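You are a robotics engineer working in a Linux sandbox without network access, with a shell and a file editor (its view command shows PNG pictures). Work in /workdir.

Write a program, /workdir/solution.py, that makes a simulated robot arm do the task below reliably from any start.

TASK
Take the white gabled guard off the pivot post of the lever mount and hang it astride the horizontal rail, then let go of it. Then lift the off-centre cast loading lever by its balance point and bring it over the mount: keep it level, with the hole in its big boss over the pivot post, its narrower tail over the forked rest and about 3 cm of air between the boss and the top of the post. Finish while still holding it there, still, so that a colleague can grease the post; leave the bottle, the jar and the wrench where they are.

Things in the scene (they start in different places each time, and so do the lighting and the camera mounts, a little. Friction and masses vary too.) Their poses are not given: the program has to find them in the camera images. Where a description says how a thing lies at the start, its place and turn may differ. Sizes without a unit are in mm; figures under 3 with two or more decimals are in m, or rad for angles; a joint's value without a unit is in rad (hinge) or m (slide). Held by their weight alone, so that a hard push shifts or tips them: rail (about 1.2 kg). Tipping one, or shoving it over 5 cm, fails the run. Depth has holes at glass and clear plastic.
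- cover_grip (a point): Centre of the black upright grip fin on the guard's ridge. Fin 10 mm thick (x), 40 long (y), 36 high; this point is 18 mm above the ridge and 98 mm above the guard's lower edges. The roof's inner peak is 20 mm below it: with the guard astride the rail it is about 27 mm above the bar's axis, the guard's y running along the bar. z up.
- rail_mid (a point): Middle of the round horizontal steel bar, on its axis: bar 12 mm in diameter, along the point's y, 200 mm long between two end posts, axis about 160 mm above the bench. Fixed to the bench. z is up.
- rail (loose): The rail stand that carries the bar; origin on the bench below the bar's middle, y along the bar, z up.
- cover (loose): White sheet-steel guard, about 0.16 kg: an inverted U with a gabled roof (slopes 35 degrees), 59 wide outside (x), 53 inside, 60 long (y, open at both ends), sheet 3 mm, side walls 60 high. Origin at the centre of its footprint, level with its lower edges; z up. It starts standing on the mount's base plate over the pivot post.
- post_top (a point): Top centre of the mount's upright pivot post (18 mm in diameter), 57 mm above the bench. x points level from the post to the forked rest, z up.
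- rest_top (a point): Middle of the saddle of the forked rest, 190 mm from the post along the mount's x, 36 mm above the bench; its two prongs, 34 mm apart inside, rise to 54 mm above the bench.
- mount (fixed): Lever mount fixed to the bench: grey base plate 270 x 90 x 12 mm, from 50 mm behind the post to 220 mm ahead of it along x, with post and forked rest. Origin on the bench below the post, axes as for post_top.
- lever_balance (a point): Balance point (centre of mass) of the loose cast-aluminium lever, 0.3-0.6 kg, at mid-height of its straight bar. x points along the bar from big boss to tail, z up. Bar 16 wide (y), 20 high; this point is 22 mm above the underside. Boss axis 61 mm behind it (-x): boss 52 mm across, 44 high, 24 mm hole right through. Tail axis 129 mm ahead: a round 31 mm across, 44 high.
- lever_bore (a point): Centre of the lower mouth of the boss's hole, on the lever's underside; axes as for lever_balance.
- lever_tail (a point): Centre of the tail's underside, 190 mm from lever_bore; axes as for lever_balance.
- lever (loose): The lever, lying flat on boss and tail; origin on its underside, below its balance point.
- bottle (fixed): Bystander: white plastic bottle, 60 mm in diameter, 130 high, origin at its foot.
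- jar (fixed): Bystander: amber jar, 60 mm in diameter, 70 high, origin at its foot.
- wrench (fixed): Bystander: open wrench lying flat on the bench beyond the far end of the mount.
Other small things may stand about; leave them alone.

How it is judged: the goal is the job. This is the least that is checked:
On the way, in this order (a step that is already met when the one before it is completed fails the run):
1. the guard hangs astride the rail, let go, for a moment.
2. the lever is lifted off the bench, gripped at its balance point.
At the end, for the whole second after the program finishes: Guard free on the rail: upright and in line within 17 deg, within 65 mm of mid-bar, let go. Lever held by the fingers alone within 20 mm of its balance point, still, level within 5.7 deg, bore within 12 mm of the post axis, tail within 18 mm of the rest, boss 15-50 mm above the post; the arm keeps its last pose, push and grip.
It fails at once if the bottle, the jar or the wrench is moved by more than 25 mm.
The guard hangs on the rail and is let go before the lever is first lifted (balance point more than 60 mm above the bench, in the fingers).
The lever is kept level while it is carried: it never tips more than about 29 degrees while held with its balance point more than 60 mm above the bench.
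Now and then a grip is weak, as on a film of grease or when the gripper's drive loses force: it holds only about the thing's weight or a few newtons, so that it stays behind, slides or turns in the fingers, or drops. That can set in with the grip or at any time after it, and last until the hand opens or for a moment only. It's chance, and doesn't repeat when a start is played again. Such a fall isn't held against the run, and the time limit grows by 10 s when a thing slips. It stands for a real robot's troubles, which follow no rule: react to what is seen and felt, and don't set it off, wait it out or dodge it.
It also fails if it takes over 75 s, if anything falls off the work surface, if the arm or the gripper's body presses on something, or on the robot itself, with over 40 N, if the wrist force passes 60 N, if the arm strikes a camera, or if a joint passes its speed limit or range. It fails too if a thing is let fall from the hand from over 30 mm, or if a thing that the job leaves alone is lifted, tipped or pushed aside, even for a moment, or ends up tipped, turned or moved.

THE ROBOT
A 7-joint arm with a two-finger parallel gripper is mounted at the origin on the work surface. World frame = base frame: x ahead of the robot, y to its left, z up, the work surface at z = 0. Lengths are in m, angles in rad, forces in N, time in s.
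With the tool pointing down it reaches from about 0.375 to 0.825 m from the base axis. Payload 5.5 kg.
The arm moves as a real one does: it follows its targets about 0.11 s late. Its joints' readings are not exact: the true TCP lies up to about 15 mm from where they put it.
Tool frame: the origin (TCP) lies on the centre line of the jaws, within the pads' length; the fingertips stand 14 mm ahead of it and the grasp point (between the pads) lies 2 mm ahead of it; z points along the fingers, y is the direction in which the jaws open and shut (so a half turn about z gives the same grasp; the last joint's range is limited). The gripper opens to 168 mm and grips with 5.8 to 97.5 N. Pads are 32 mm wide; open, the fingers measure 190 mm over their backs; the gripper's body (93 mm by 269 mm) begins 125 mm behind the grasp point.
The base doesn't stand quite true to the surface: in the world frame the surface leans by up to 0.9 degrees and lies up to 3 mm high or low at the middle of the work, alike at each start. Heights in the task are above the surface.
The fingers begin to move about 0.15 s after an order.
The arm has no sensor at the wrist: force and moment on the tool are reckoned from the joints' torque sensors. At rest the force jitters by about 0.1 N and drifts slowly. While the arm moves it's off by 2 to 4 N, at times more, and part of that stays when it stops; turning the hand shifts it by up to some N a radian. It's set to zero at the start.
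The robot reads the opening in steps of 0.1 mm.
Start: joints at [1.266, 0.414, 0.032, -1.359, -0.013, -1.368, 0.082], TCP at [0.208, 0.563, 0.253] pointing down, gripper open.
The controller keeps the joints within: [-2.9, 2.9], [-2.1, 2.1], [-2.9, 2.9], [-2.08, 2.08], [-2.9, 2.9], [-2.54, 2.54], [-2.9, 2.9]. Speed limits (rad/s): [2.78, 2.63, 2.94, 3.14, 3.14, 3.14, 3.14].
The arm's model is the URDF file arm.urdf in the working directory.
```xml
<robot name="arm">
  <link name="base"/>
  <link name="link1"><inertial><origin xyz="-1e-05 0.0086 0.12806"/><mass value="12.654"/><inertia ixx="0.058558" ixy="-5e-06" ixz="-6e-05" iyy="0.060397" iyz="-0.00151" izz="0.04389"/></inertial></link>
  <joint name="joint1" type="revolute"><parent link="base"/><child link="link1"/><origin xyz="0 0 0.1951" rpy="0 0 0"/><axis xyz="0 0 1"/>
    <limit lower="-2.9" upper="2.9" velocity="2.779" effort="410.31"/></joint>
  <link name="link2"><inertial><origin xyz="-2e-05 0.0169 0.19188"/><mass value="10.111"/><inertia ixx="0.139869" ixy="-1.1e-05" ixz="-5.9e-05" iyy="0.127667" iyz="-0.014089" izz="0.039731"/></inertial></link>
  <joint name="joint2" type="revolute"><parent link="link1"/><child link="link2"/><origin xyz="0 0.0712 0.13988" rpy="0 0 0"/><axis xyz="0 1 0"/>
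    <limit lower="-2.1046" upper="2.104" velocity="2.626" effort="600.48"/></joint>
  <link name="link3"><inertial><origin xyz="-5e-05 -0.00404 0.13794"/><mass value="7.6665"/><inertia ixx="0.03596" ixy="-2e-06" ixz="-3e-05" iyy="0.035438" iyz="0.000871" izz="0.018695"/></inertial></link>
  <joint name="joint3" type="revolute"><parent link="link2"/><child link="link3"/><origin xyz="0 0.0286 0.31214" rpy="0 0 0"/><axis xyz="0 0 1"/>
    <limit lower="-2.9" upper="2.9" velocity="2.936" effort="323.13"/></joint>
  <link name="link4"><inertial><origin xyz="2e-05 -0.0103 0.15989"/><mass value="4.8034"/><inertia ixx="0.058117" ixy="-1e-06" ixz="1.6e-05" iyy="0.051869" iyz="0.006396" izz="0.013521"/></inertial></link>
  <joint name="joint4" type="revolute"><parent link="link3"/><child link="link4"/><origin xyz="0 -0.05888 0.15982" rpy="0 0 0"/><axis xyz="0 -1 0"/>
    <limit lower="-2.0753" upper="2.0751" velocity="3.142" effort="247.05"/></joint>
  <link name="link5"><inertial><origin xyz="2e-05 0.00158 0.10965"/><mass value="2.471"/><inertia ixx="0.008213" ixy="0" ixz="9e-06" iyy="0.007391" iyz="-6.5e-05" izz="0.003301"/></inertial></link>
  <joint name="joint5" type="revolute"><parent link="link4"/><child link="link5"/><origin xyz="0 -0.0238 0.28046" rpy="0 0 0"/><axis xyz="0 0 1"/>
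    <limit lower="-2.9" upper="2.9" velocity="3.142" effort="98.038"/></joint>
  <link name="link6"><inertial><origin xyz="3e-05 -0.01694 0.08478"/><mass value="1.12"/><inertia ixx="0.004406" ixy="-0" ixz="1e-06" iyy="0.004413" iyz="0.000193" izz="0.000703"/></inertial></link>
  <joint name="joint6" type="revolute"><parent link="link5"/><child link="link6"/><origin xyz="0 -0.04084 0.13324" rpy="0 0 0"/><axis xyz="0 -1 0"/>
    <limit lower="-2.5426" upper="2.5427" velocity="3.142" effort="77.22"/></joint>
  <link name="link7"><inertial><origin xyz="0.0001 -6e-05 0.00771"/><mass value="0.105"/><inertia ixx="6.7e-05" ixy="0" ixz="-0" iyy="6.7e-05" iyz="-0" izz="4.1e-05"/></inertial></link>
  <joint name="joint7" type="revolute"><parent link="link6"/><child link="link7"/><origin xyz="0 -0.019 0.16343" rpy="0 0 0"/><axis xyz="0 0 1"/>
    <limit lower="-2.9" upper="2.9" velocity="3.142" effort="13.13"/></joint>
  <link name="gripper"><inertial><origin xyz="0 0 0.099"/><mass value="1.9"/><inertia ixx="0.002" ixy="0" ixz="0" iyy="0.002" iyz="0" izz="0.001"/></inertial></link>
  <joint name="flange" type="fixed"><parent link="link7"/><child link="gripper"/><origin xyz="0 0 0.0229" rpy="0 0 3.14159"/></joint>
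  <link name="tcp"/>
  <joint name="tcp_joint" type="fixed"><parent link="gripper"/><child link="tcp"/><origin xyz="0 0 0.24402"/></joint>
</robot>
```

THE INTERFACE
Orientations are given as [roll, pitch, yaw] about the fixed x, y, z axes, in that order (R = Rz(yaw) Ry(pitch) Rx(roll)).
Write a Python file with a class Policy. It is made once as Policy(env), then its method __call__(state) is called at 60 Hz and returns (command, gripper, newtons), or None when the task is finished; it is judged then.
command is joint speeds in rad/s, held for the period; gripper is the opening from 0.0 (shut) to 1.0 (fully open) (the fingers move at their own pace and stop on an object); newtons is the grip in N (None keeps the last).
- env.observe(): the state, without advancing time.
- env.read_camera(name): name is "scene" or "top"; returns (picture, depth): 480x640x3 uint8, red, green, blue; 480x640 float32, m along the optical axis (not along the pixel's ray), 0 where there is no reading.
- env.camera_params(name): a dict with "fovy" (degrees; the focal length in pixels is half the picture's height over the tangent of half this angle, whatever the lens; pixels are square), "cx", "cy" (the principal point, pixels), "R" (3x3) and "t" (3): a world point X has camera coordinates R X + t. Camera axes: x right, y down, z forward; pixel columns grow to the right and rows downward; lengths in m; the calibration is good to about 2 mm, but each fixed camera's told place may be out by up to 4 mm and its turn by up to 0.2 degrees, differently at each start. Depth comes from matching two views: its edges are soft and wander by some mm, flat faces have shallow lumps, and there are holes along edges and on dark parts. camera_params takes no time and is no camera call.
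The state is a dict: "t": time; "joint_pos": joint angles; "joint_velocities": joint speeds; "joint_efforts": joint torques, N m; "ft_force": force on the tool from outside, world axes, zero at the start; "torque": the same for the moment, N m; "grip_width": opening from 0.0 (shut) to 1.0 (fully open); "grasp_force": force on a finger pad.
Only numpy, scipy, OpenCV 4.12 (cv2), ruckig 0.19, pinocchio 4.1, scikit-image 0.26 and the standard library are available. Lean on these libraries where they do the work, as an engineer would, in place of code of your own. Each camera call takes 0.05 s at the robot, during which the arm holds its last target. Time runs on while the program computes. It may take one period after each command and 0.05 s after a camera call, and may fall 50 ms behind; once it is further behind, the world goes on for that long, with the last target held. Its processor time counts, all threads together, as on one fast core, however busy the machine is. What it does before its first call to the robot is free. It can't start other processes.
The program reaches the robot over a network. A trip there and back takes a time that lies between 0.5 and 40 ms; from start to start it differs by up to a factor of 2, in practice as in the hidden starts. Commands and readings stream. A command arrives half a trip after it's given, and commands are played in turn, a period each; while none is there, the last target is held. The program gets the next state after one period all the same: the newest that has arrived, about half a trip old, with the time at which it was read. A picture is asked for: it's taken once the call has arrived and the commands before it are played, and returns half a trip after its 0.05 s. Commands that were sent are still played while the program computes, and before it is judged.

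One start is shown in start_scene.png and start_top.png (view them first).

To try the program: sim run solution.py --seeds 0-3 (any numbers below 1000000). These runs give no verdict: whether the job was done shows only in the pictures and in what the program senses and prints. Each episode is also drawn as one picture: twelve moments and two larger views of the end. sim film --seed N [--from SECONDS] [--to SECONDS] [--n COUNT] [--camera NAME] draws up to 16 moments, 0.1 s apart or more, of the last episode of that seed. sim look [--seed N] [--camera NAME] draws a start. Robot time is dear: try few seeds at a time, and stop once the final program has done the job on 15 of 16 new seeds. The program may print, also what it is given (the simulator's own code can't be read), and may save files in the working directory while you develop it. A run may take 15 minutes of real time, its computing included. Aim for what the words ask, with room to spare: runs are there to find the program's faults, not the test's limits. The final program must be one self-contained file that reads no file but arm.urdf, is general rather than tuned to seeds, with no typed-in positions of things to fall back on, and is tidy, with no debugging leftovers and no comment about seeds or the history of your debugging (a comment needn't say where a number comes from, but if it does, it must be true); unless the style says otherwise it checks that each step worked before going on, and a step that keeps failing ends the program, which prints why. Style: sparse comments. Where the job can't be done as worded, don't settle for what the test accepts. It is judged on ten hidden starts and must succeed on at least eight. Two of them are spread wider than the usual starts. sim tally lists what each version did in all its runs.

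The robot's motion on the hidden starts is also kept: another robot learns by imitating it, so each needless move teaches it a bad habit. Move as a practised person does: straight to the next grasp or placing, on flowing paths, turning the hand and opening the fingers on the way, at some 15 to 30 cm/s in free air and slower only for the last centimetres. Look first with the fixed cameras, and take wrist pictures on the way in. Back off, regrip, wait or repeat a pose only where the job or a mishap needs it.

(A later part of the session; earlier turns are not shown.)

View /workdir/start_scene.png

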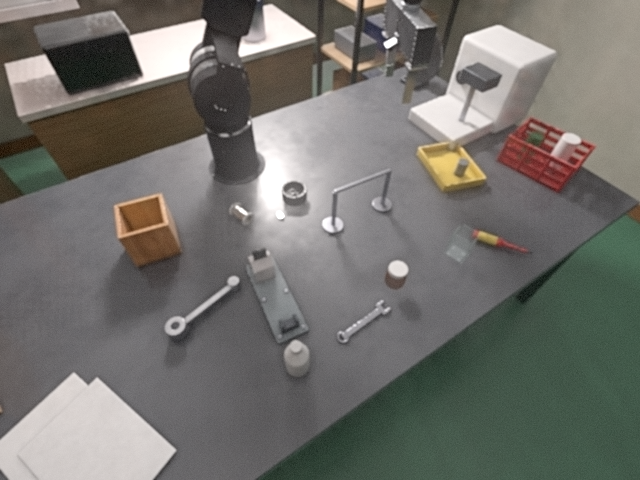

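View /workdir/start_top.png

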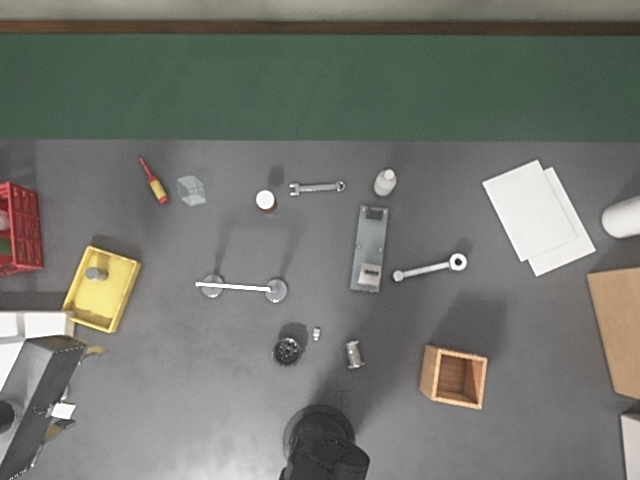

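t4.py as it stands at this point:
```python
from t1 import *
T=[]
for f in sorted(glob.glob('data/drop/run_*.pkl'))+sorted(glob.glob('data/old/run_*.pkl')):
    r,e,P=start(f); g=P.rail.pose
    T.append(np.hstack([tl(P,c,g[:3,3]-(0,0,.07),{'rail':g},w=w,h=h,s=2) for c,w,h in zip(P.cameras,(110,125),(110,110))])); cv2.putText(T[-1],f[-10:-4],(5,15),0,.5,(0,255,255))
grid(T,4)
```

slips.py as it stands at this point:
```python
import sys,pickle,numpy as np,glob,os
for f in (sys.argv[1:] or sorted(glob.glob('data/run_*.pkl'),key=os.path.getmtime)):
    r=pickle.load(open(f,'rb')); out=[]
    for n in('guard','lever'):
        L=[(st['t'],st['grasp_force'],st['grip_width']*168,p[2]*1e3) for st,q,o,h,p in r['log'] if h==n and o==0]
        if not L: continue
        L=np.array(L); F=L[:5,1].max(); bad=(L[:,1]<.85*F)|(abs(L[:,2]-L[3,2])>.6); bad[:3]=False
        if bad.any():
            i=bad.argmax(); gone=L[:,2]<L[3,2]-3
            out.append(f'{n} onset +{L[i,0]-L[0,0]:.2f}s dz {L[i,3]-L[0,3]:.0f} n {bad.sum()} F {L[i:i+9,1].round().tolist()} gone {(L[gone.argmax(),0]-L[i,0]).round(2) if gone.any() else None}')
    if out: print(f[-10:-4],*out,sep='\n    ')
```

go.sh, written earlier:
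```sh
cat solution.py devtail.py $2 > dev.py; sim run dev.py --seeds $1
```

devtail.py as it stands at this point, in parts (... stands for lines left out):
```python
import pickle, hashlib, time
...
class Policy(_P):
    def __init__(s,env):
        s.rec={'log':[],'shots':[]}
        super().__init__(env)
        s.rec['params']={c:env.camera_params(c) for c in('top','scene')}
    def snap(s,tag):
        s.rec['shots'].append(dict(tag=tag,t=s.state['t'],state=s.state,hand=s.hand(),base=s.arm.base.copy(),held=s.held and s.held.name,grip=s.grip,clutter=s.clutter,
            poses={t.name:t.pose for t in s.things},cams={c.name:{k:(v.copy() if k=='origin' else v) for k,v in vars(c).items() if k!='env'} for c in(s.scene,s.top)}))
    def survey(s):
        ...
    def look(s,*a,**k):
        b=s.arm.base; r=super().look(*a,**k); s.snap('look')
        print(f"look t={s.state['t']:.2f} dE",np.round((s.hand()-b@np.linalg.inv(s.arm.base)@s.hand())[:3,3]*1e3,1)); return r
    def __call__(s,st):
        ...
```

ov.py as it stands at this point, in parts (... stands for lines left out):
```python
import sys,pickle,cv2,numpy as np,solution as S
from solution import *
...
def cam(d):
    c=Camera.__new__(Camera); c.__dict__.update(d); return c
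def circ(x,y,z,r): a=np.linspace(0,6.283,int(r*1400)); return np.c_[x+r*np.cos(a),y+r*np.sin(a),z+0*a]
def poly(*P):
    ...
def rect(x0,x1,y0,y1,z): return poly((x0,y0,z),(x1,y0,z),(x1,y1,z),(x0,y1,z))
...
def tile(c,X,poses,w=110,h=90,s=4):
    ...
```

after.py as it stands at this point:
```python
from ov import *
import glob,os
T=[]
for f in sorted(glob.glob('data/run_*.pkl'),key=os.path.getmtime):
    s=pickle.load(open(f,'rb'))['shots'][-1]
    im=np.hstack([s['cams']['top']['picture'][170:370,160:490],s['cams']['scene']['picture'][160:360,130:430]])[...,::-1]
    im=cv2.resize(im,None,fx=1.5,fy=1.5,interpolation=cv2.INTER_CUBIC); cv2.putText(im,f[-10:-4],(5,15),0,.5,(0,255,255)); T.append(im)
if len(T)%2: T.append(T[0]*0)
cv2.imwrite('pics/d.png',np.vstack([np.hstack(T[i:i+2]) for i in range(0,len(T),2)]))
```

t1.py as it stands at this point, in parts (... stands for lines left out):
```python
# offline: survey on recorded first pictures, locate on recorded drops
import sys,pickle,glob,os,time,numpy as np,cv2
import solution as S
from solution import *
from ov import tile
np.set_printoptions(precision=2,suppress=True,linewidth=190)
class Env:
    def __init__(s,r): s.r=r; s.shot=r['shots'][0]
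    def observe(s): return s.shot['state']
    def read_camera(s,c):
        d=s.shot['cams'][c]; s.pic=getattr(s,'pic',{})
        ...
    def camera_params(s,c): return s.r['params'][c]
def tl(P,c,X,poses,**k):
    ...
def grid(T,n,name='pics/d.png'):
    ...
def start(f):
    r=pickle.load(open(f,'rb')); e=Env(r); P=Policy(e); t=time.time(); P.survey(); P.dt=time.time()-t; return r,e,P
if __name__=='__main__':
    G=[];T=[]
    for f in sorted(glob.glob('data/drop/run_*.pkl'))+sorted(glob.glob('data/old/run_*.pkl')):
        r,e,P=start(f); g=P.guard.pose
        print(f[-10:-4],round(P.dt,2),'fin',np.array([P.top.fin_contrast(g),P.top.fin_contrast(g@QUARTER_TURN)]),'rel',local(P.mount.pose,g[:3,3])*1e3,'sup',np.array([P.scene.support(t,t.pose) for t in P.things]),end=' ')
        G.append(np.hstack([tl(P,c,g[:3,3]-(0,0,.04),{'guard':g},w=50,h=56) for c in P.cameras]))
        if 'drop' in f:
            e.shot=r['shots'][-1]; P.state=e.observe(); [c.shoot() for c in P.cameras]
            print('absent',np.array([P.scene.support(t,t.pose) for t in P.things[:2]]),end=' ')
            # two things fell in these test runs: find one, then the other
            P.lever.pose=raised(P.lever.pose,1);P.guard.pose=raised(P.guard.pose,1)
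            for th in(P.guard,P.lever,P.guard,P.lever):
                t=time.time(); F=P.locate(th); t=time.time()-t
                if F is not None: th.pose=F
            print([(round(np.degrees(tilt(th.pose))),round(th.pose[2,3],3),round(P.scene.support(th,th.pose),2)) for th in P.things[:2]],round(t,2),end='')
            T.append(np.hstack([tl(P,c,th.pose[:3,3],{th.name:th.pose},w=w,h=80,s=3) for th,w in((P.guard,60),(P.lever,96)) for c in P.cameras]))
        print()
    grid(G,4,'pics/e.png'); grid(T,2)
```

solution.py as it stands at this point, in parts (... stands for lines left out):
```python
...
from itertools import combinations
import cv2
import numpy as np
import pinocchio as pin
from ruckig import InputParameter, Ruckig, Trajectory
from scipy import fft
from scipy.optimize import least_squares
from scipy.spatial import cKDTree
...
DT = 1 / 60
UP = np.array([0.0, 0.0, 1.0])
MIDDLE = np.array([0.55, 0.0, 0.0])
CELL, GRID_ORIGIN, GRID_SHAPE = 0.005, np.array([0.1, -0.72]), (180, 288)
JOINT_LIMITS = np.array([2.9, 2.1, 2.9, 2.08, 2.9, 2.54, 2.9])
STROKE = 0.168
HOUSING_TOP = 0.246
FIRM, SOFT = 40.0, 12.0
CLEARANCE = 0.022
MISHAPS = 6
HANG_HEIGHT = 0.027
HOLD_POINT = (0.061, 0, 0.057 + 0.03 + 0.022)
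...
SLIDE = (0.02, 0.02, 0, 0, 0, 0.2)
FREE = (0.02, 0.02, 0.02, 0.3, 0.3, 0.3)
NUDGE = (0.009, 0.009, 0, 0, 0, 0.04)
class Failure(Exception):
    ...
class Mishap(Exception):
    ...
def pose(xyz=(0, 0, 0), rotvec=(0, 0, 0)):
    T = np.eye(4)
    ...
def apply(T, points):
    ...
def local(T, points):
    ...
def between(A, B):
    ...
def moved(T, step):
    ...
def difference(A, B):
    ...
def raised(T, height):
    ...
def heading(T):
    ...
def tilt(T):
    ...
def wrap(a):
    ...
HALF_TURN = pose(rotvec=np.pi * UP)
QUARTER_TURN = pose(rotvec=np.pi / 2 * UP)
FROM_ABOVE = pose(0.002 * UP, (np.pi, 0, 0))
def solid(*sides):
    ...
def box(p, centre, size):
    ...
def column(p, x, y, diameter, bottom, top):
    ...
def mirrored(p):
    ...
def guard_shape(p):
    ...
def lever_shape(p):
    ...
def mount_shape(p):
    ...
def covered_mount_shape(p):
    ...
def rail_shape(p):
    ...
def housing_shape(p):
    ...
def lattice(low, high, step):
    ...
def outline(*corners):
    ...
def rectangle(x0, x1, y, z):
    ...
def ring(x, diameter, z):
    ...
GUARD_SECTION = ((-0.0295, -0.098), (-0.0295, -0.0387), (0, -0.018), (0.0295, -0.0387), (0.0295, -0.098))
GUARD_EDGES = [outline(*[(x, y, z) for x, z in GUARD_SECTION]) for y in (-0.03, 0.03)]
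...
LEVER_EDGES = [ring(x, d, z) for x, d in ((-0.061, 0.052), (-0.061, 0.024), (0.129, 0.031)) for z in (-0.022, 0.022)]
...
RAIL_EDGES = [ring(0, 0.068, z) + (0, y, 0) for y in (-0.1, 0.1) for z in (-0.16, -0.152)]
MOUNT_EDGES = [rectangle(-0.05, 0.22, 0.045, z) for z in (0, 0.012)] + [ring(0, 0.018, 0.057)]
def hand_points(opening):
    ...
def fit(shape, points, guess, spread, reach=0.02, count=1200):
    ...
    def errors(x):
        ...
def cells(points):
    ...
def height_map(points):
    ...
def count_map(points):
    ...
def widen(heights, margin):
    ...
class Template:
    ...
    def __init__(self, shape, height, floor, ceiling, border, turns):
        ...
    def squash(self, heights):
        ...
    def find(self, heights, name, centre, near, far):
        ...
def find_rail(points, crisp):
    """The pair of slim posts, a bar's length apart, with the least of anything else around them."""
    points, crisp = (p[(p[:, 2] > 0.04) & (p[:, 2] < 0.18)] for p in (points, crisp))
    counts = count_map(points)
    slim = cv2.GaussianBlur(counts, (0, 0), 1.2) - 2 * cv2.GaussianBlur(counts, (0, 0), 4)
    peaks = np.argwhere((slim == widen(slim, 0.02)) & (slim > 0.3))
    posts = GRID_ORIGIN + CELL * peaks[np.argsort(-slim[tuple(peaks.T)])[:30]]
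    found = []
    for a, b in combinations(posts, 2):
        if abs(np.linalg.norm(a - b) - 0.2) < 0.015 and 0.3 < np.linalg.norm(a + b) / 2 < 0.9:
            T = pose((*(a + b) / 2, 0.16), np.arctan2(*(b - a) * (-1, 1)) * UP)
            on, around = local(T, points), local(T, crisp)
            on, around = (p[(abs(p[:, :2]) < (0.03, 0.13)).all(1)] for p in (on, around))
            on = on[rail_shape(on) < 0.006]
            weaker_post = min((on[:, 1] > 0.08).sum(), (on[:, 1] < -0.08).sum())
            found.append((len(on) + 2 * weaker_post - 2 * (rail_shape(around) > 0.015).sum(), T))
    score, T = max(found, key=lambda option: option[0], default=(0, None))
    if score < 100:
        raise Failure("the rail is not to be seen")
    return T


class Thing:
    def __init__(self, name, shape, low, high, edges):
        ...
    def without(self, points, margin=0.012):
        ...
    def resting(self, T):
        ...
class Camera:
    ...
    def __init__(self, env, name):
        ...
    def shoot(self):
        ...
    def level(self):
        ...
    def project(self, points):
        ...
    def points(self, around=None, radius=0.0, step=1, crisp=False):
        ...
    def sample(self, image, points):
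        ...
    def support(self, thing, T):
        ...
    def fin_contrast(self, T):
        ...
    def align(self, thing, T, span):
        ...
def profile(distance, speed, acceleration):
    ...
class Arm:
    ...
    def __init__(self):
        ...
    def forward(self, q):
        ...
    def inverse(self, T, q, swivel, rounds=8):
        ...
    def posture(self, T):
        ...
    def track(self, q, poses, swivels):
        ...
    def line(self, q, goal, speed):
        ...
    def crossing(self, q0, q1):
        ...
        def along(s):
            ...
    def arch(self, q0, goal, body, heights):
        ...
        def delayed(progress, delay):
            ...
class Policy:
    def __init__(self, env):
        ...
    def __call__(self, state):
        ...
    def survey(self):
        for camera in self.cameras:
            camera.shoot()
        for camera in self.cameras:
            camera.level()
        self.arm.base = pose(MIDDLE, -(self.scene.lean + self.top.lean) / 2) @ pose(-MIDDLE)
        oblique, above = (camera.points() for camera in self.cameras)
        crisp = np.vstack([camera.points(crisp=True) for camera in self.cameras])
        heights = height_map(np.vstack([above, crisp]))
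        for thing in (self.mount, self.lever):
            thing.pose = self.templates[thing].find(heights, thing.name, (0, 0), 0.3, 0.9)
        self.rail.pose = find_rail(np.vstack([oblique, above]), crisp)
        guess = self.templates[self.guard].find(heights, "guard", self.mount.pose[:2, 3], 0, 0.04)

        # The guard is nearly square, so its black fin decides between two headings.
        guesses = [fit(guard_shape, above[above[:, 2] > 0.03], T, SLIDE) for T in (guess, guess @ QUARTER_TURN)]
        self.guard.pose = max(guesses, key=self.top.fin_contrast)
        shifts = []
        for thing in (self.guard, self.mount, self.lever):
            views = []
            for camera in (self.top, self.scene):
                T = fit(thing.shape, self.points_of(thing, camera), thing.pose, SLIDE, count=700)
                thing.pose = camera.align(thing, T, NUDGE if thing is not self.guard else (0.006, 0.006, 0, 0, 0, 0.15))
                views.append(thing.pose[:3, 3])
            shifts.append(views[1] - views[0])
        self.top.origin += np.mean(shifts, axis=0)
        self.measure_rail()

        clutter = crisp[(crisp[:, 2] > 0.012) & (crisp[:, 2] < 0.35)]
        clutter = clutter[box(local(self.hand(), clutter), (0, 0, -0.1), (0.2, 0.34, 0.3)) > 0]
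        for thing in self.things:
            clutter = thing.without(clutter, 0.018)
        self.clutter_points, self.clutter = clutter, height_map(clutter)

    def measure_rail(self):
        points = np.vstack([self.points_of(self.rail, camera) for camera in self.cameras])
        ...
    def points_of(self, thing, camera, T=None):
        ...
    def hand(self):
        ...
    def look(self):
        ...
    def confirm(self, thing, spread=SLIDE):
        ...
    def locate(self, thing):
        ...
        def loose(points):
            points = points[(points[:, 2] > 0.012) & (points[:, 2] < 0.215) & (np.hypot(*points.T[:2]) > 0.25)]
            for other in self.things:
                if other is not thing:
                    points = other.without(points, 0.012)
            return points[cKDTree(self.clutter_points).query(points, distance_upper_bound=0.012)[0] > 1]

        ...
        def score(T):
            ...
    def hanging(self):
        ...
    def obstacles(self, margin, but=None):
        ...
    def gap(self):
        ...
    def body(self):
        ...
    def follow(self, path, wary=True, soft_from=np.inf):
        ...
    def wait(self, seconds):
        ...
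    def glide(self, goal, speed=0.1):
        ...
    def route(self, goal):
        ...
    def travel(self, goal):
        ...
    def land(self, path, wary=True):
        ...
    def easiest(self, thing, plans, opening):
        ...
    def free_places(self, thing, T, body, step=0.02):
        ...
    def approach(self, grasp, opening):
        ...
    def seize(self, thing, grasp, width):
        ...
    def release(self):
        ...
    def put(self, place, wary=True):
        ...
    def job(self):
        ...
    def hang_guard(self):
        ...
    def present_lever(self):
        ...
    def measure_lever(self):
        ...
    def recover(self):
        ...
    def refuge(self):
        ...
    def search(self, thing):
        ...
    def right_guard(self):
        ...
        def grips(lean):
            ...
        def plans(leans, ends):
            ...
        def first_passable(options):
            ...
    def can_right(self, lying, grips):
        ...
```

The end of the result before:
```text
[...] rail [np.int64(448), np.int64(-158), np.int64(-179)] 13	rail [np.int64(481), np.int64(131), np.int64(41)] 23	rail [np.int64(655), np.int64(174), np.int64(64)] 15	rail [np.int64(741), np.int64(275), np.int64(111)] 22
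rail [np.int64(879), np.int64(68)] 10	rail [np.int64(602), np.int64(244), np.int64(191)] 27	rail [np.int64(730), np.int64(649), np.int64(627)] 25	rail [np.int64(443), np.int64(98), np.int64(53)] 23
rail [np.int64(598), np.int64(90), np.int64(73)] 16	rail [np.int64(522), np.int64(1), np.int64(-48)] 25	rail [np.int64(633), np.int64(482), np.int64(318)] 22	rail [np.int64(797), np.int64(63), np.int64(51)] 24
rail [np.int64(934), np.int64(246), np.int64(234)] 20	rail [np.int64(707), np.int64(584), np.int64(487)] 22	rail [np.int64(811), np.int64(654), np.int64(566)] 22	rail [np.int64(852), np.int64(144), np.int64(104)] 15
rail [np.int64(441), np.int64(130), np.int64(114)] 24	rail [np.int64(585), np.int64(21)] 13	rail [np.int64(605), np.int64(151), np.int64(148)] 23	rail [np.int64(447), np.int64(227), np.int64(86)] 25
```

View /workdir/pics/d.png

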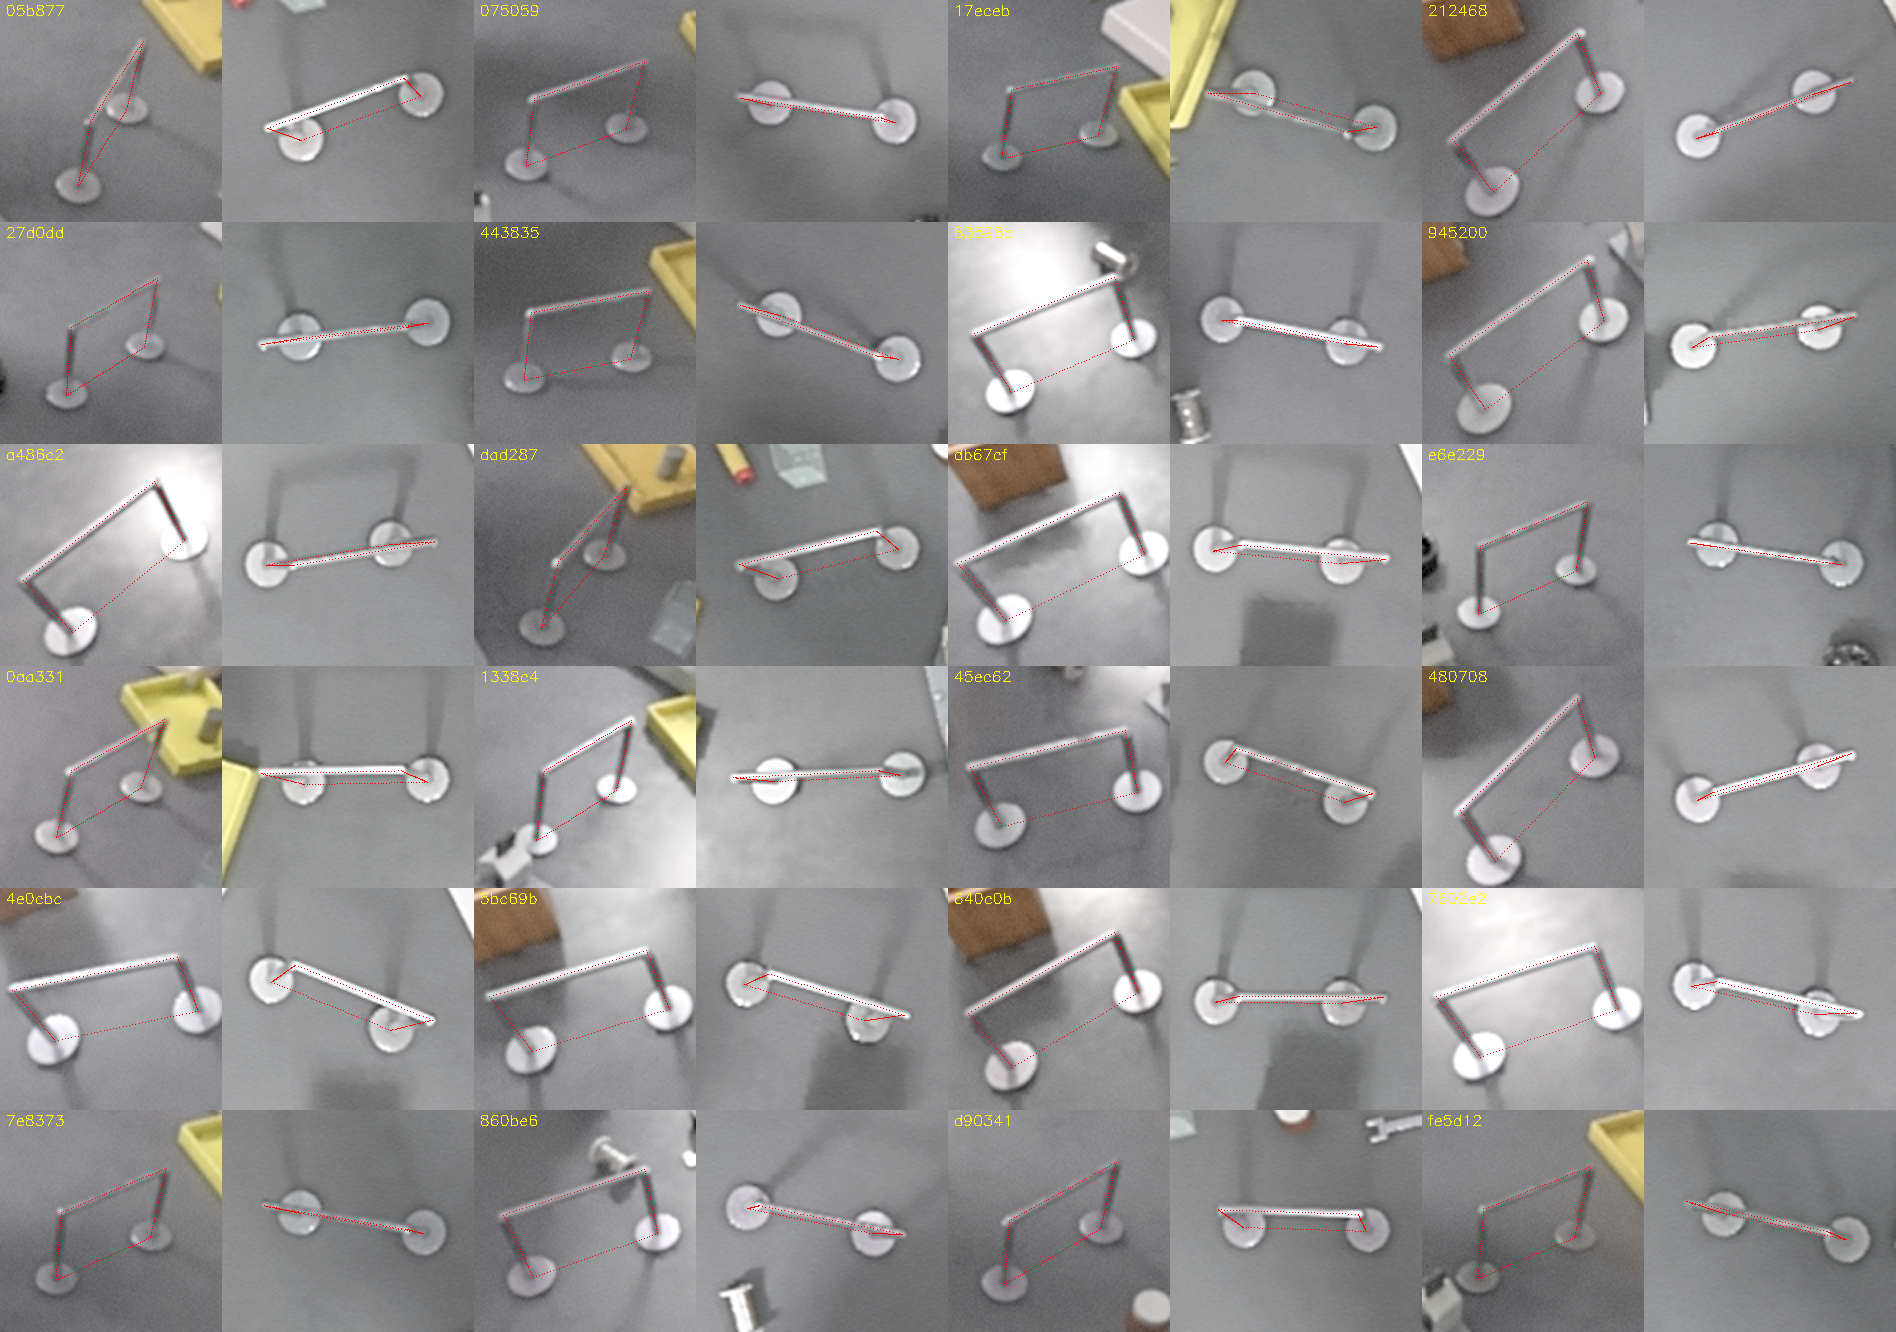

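```bash
cd /workdir; python3 - <<'E'
s=open('solution.py').read()
def rep(a,b):
    global s
    assert s.count(a)==1,a
    s=s.replace(a,b)
rep('''            on = on[rail_shape(on) < 0.006]
''','''            bridged = np.histogram(on[(abs(on[:, 0]) < 0.01) & (on[:, 2] > -0.035), 1], 6, (-0.075, 0.075))[0] > 0
            on = on[rail_shape(on) < 0.006]
''')
rep("found.append((len(on) + 2 * weaker_post - 2 * (rail_shape(around) > 0.015).sum(), T))","found.append((weaker_post * bridged.mean() / (1 + (rail_shape(around) > 0.015).sum() / 20), T))")
rep("    if score < 100:","    print('rail',np.round(sorted([f[0] for f in found])[::-1][:3]))\n    if score < 15:")
rep("The pair of slim posts, a bar's length apart, with the least of anything else around them.","The pair of slim posts, a bar's length apart, that is bridged and has the least of anything else near it.")
open('solution.py','w').write(s)
E
python3 t4.py | paste - - - -; sed -i "/print('rail'/d" solution.py
python3 - <<'E'
s=open('/workdir/devtail.py').read()
s=s.replace('''        print(f"look t={s.state['t']:.2f} dE",np.round((s.hand()-b@np.linalg.inv(s.arm.base)@s.hand())[:3,3]*1e3,1)); return r
''','''        return r
    def measure_lever(s):
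        try: super().measure_lever()
        finally: s.snap('lever')
        T=between(s.mount.pose,s.hand()@s.grip)
        print(f"t={s.state['t']:.1f} bore",(apply(T,(-.061,0,-.022))*1e3-(0,0,57)).round(1),'tail',(apply(T,(.129,0,-.022))[:2]*1e3-(190,0)).round(1),'grip',(s.grip[:3,3]*1e3).round(1),'tilt',np.degrees(tilt(T)).round(1))
    def locate(s,th):
        r=super().locate(th); old=th.pose
        if r is not None: th.pose=r; print('found',th.name,r[:3,3].round(3),np.degrees(tilt(r)).round())
        s.snap('locate'); th.pose=old; return r
''')
s=s.replace("if k!='env'} for","if k!='env'} for").replace("        super().__init__(env)\n","        super().__init__(env); s.dummy=0\n")
open('/workdir/devtail.py','w').write(s)
s=open('/workdir/ov.py').read()
s=s.replace("c.__dict__.update(d); return c","c.__dict__.update(d)\n    if 'picture' not in d: c.picture=np.dstack([d['grey'].astype(np.uint8)]*3)\n    return c")
open('/workdir/ov.py','w').write(s)
E
sh go.sh 40-47 | grep -v -e printed -e drawn | sed 's/(forces.*limit)//'; python3 slips.py
```

```text
rail [128.   1.   0.]	rail [113.   0.   0.]	rail [113.   0.   0.]	rail [139.   0.   0.]
rail [104.   1.   0.]	rail [111.   0.   0.]	rail [152.   1.   0.]	rail [138.   2.   0.]
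rail [196.   0.]	rail [130.   0.   0.]	rail [153.   1.   1.]	rail [103.   0.   0.]
rail [105.   0.   0.]	rail [116.   0.   0.]	rail [144.   0.   0.]	rail [171.   0.   0.]
rail [198.   0.   0.]	rail [159.   5.   3.]	rail [171.   0.   0.]	rail [191.   0.   0.]
rail [105.   0.   0.]	rail [134.   0.]	rail [147.   0.   0.]	rail [106.   0.   0.]
seed 40: ran (17.53 s, 0.16 s of it while the program computed)
  peaks : {'wrist_N': 6.14, 'joint_speed': 0.46}
    t=14.8 bore [ 8.3 15.7 32.2] tail [ 8.3 15.4] grip [-2.9  0.7  1.1] tilt 0.1
    t=15.6 bore [ 5.8  4.5 31.7] tail [5.8 3.9] grip [-7.5  5.2  0.6] tilt 0.1
    t=16.2 bore [-3.   0.1 29.4] tail [-3.   0.4] grip [-3.8  5.5  1.2] tilt 0.1
    id fff3ea
seed 41: ran (14.97 s, 0.17 s of it while the program computed)
  peaks : {'wrist_N': 8.66, 'joint_speed': 0.34}
    t=12.9 bore [  6.7 -10.6  31.2] tail [ 6.7 -8.9] grip [-0.3  1.7  2. ] tilt 0.4
    t=13.6 bore [-2.9  0.8 29.6] tail [-2.9  0.7] grip [1.  0.8 1.9] tilt 0.1
    id 3ab455
seed 42: ran (9.31 s, 0.16 s of it while the program computed)
  peaks : {'wrist_N': 4.21, 'joint_speed': 0.24}
    Stopped: the lever's balance point cannot be reached.
    id 25f7ae
seed 43: ran (15.22 s, 0.15 s of it while the program computed)
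  peaks : {'wrist_N': 6.55, 'joint_speed': 0.31}
    t=13.1 bore [ 4.8 13.5 32.5] tail [ 4.8 12.7] grip [-1.3 -1.2  2. ] tilt 0.2
    t=13.9 bore [-1. -1. 30.] tail [-1.  -1.5] grip [-2.5 -1.9  2. ] tilt 0.1
    id 8f327d
seed 44: ran (15.77 s, 0.14 s of it while the program computed)
  peaks : {'wrist_N': 13.28, 'joint_speed': 0.3}
    t=13.7 bore [ 3.  12.5 31. ] tail [ 3.  12.1] grip [-4.2 -0.1  1.8] tilt 0.2
    t=14.4 bore [ 0.3 -1.3 29.1] tail [ 0.3 -0.7] grip [-3.6 -0.7  2.1] tilt 0.0
    id 99859a
seed 45: ran (17.54 s, 0.17 s of it while the program computed)
  peaks : {'wrist_N': 8.48, 'joint_speed': 0.46}
    t=15.5 bore [ 0.3 -8.8 31.9] tail [ 0.3 -6.6] grip [-2.  -1.3  2. ] tilt 0.2
    t=16.2 bore [-0.5  0.9 29. ] tail [-0.5  1.1] grip [-1.3 -0.7  2.6] tilt 0.1
    id 00eeeb
seed 46: ran (16.54 s, 0.15 s of it while the program computed)
  peaks : {'wrist_N': 7.73, 'joint_speed': 0.45}
    t=14.4 bore [ 6.7 16.8 32.5] tail [ 6.7 15.9] grip [ 1.2 -2.7  2. ] tilt 0.2
    t=15.2 bore [ 0.9 -1.9 30.2] tail [ 0.9 -1.7] grip [ 1.1 -1.7  2. ] tilt 0.1
    id d70136
seed 47: ran (16.66 s, 0.15 s of it while the program computed)
  peaks : {'wrist_N': 11.14, 'joint_speed': 0.45}
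    t=14.6 bore [  9.6 -16.   31.5] tail [  9.6 -18.3] grip [-4.9  0.9  1.8] tilt 0.1
    t=15.3 bore [-0.2  0.8 29.9] tail [-0.2  2.2] grip [-4.3  1.1  1.9] tilt 0.1
    id 4ac90d
8 run
25f7ae
    guard onset +2.70s dz 124 n 30 F [12.0, 12.0, 12.0, 12.0, 12.0, 12.0, 12.0, 12.0, 12.0] gone None
3ab455
    guard onset +2.48s dz 124 n 29 F [12.0, 12.0, 12.0, 12.0, 12.0, 12.0, 12.0, 12.0, 12.0] gone None
8f327d
    guard onset +2.72s dz 124 n 29 F [12.0, 12.0, 12.0, 12.0, 12.0, 12.0, 12.0, 12.0, 12.0] gone None
fff3ea
    guard onset +3.00s dz 125 n 30 F [12.0, 12.0, 12.0, 12.0, 12.0, 12.0, 12.0, 12.0, 12.0] gone None
99859a
    guard onset +2.33s dz 124 n 29 F [12.0, 12.0, 12.0, 12.0, 12.0, 12.0, 12.0, 12.0, 12.0] gone None
00eeeb
    guard onset +2.77s dz 124 n 29 F [12.0, 12.0, 12.0, 12.0, 12.0, 12.0, 12.0, 12.0, 12.0] gone None
d70136
    guard onset +2.90s dz 125 n 30 F [12.0, 12.0, 12.0, 12.0, 12.0, 12.0, 12.0, 12.0, 12.0] gone None
4ac90d
    guard onset +2.62s dz 125 n 30 F [12.0, 12.0, 12.0, 12.0, 12.0, 12.0, 12.0, 12.0, 12.0] gone None
```

```bash
cd /workdir; cat > t6.py <<'E'
from t1 import *
r,e,P=start('data/run_25f7ae.pkl'); print(P.lever.pose[:3,3],np.degrees(heading(P.lever.pose)),P.mount.pose[:3,3],np.degrees(heading(P.mount.pose)),P.rail.pose[:3,3])
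P.guard.pose=raised(P.rail.pose,.027); H=P.obstacles(.005,P.lever)
for g in (FROM_ABOVE, HALF_TURN @ FROM_ABOVE):
    T=P.lever.pose@g; h=hand_points(.05); p=apply(T,h); m=p[:,2]<=H[cells(p)]
    print(P.arm.posture(T),P.arm.posture(P.mount.pose@pose(HOLD_POINT)@g),h[m],p[m],H[cells(p)][m])
T=[]
for s in pickle.load(open('data/run_fff3ea.pkl','rb'))['shots']:
    if s['tag']=='lever': T.append(tile(cam(s['cams']['scene']),s['hand'][:3,3]+(.03,0,-.04),{'lever':s['hand']@s['grip'],'mount':s['poses']['mount']},s=5))
im=np.hstack(T); top=cv2.resize(e.pic['top'][100:440,100:540],(im.shape[1]//2,int(im.shape[1]/2*340/440)))
cv2.imwrite('pics/d.png',np.vstack([im,np.hstack([top,top*0,np.zeros((len(top),im.shape[1]%2,3),np.uint8)])]))
E
python3 t6.py
```

View /workdir/pics/d.png

```text
[0.46 0.33 0.02] 66.3953665078025 [ 0.46 -0.08  0.  ] 5.864291507955933 [ 0.49 -0.34  0.16]
[ 0.71  0.59  0.   -1.7  -0.   -0.86 -0.45] [-0.04  0.4   0.   -1.75 -0.01 -1.   -0.14] [[-0.02 -0.03  0.01]] [[0.43 0.33 0.01]] [0.02]
[ 0.71  0.59  0.   -1.7  -0.   -0.86  2.69] [ 0.36  0.62 -0.6  -1.59  0.37 -1.06  2.7 ] [[0.02 0.03 0.01]] [[0.43 0.33 0.01]] [0.02]
Traceback (most recent call last):
  File "/workdir/t6.py", line 9, in <module>
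    if s['tag']=='lever': T.append(tile(cam(s['cams']['scene']),s['hand'][:3,3]+(.03,0,-.04),{'lever':s['hand']@s['grip'],'mount':s['poses']['mount']},s=5))
                                        ^^^
NameError: name 'cam' is not defined
```

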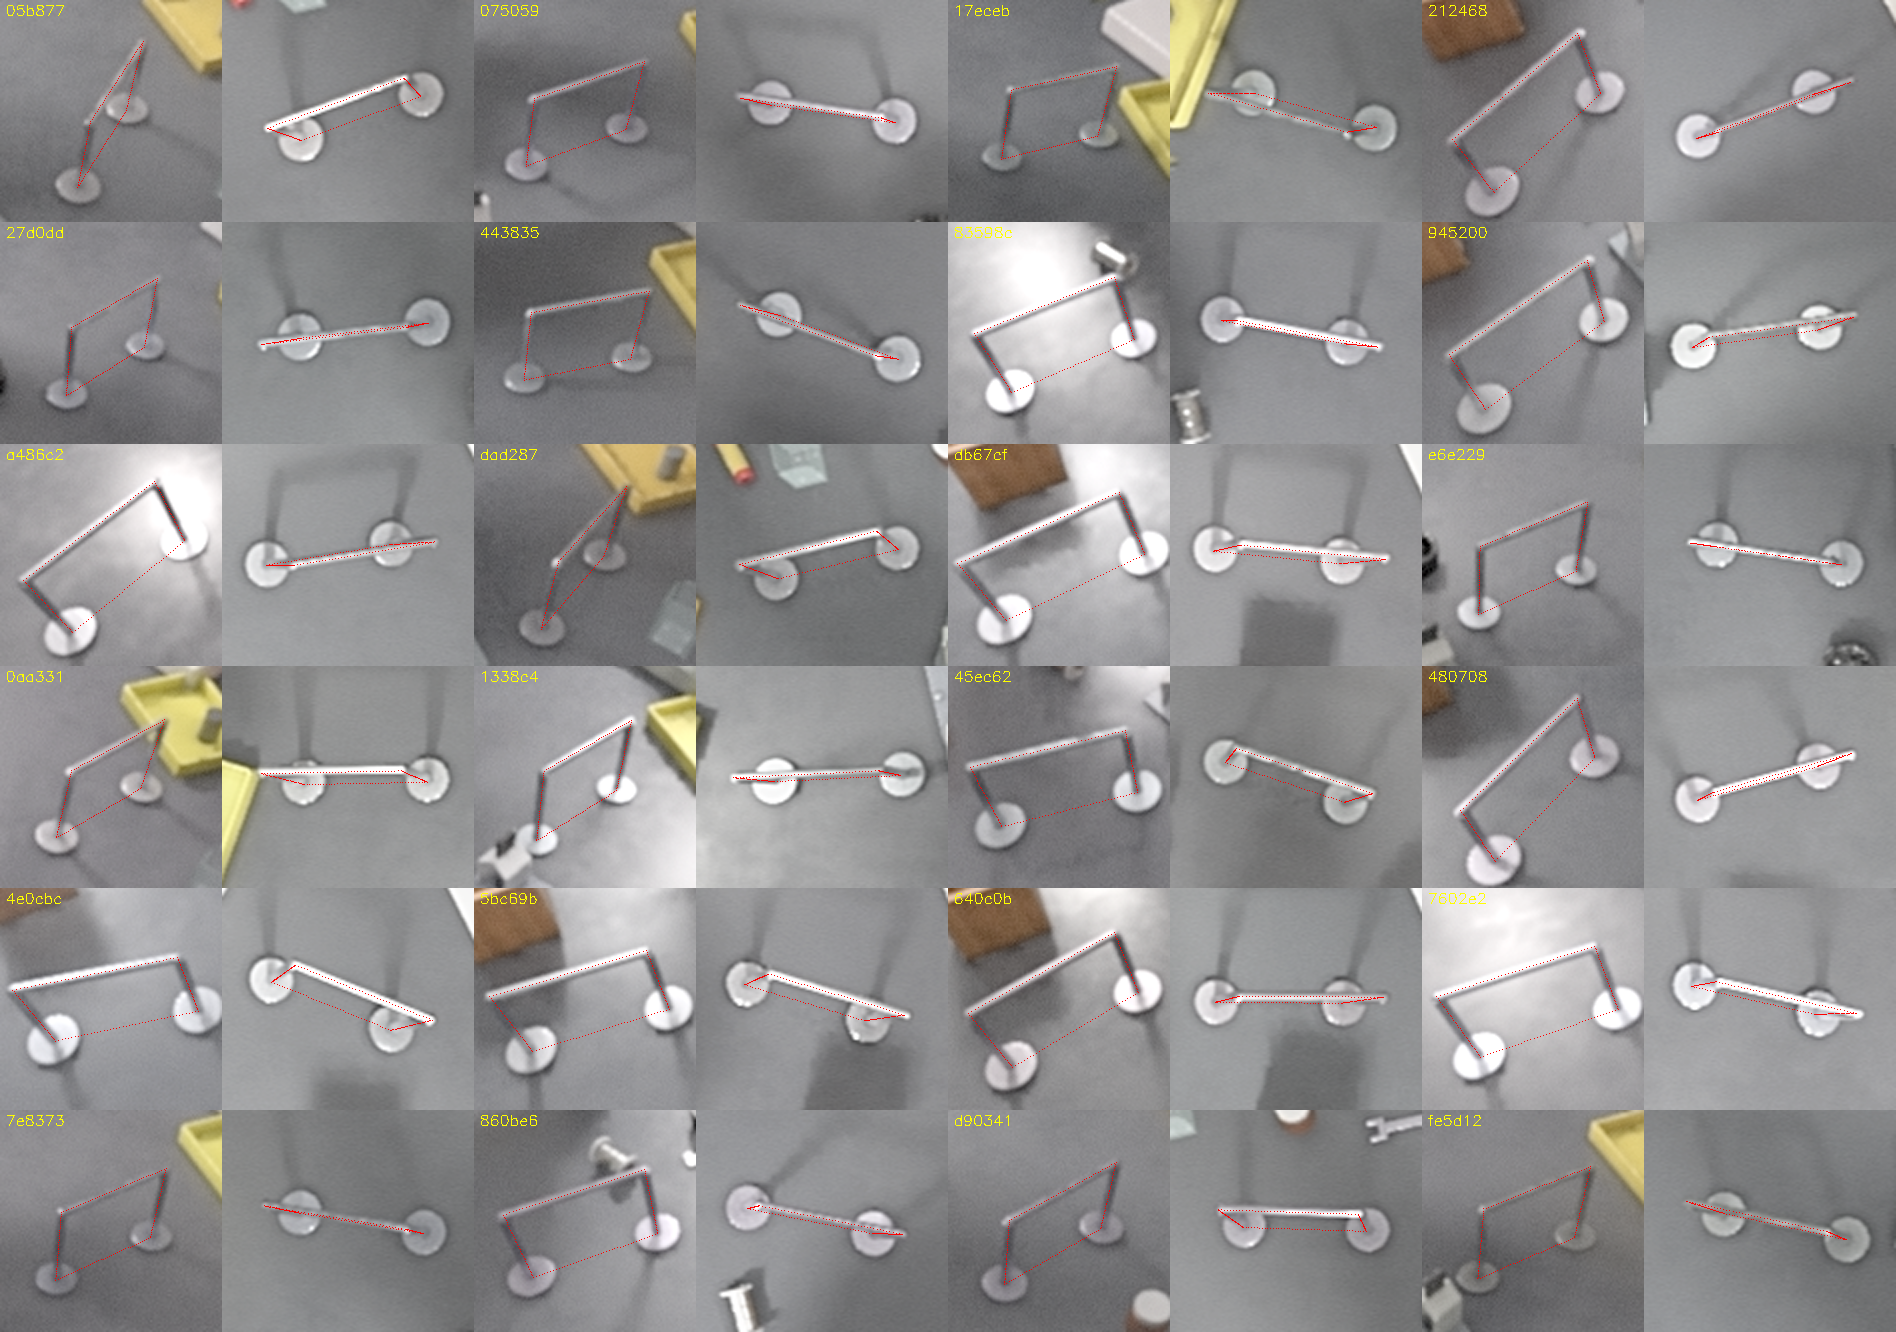

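```bash
cd /workdir; python3 - <<'E'
s=open('solution.py').read()
def rep(a,b):
    global s
    assert s.count(a)==1,a
    s=s.replace(a,b)
rep('''            clutter = thing.without(clutter, 0.018)
        self.clutter_points, self.clutter = clutter, height_map(clutter)
''','''            clutter = thing.without(clutter, 0.018)
        self.clutter_points = cKDTree(clutter)
        crowded = self.clutter_points.query(clutter, [9], distance_upper_bound=0.012)[0][:, 0] < 1
        self.clutter = height_map(clutter[crowded])
''')
rep("cKDTree(self.clutter_points).query","self.clutter_points.query")
open('solution.py','w').write(s)
E
sed -i 's/from ov import tile/from ov import tile,cam/' t1.py; python3 t6.py
cat > t7.py <<'E'
from t1 import *
T=[]
for f in glob.glob('data/*/run_*.pkl')+glob.glob('data/run_*.pkl'):
    r,e,P=start(f); im=cv2.applyColorMap(np.clip(P.clutter/.15*255+40*(P.clutter>0),0,255).astype(np.uint8),cv2.COLORMAP_TURBO)
    for t in P.things: im[cells(apply(t.pose,t.skin))]=255
    T.append(im[::-1,::-1]); print(round(P.dt,2),end=' ')
grid(T,6,'pics/e.png')
E
python3 t7.py
```

View /workdir/pics/d.png

View /workdir/pics/e.png

```text
[0.46 0.33 0.02] 66.3953665078025 [ 0.46 -0.08  0.  ] 5.864291507955933 [ 0.49 -0.34  0.16]
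[ 0.71  0.59  0.   -1.7  -0.   -0.86 -0.45] [-0.04  0.4   0.   -1.75 -0.01 -1.   -0.14] [] [] []
[ 0.71  0.59  0.   -1.7  -0.   -0.86  2.69] [ 0.36  0.62 -0.6  -1.59  0.37 -1.06  2.7 ] [] [] []
0.17 0.17 0.17 0.16 0.17 0.18 0.17 0.16 0.16 0.16 0.18 0.17 0.15 0.17 0.18 0.18 0.17 0.17 0.18 0.18 0.18 0.18 0.18 0.19 0.17 0.17 0.16 0.17 0.18 0.16 0.17 0.17
```

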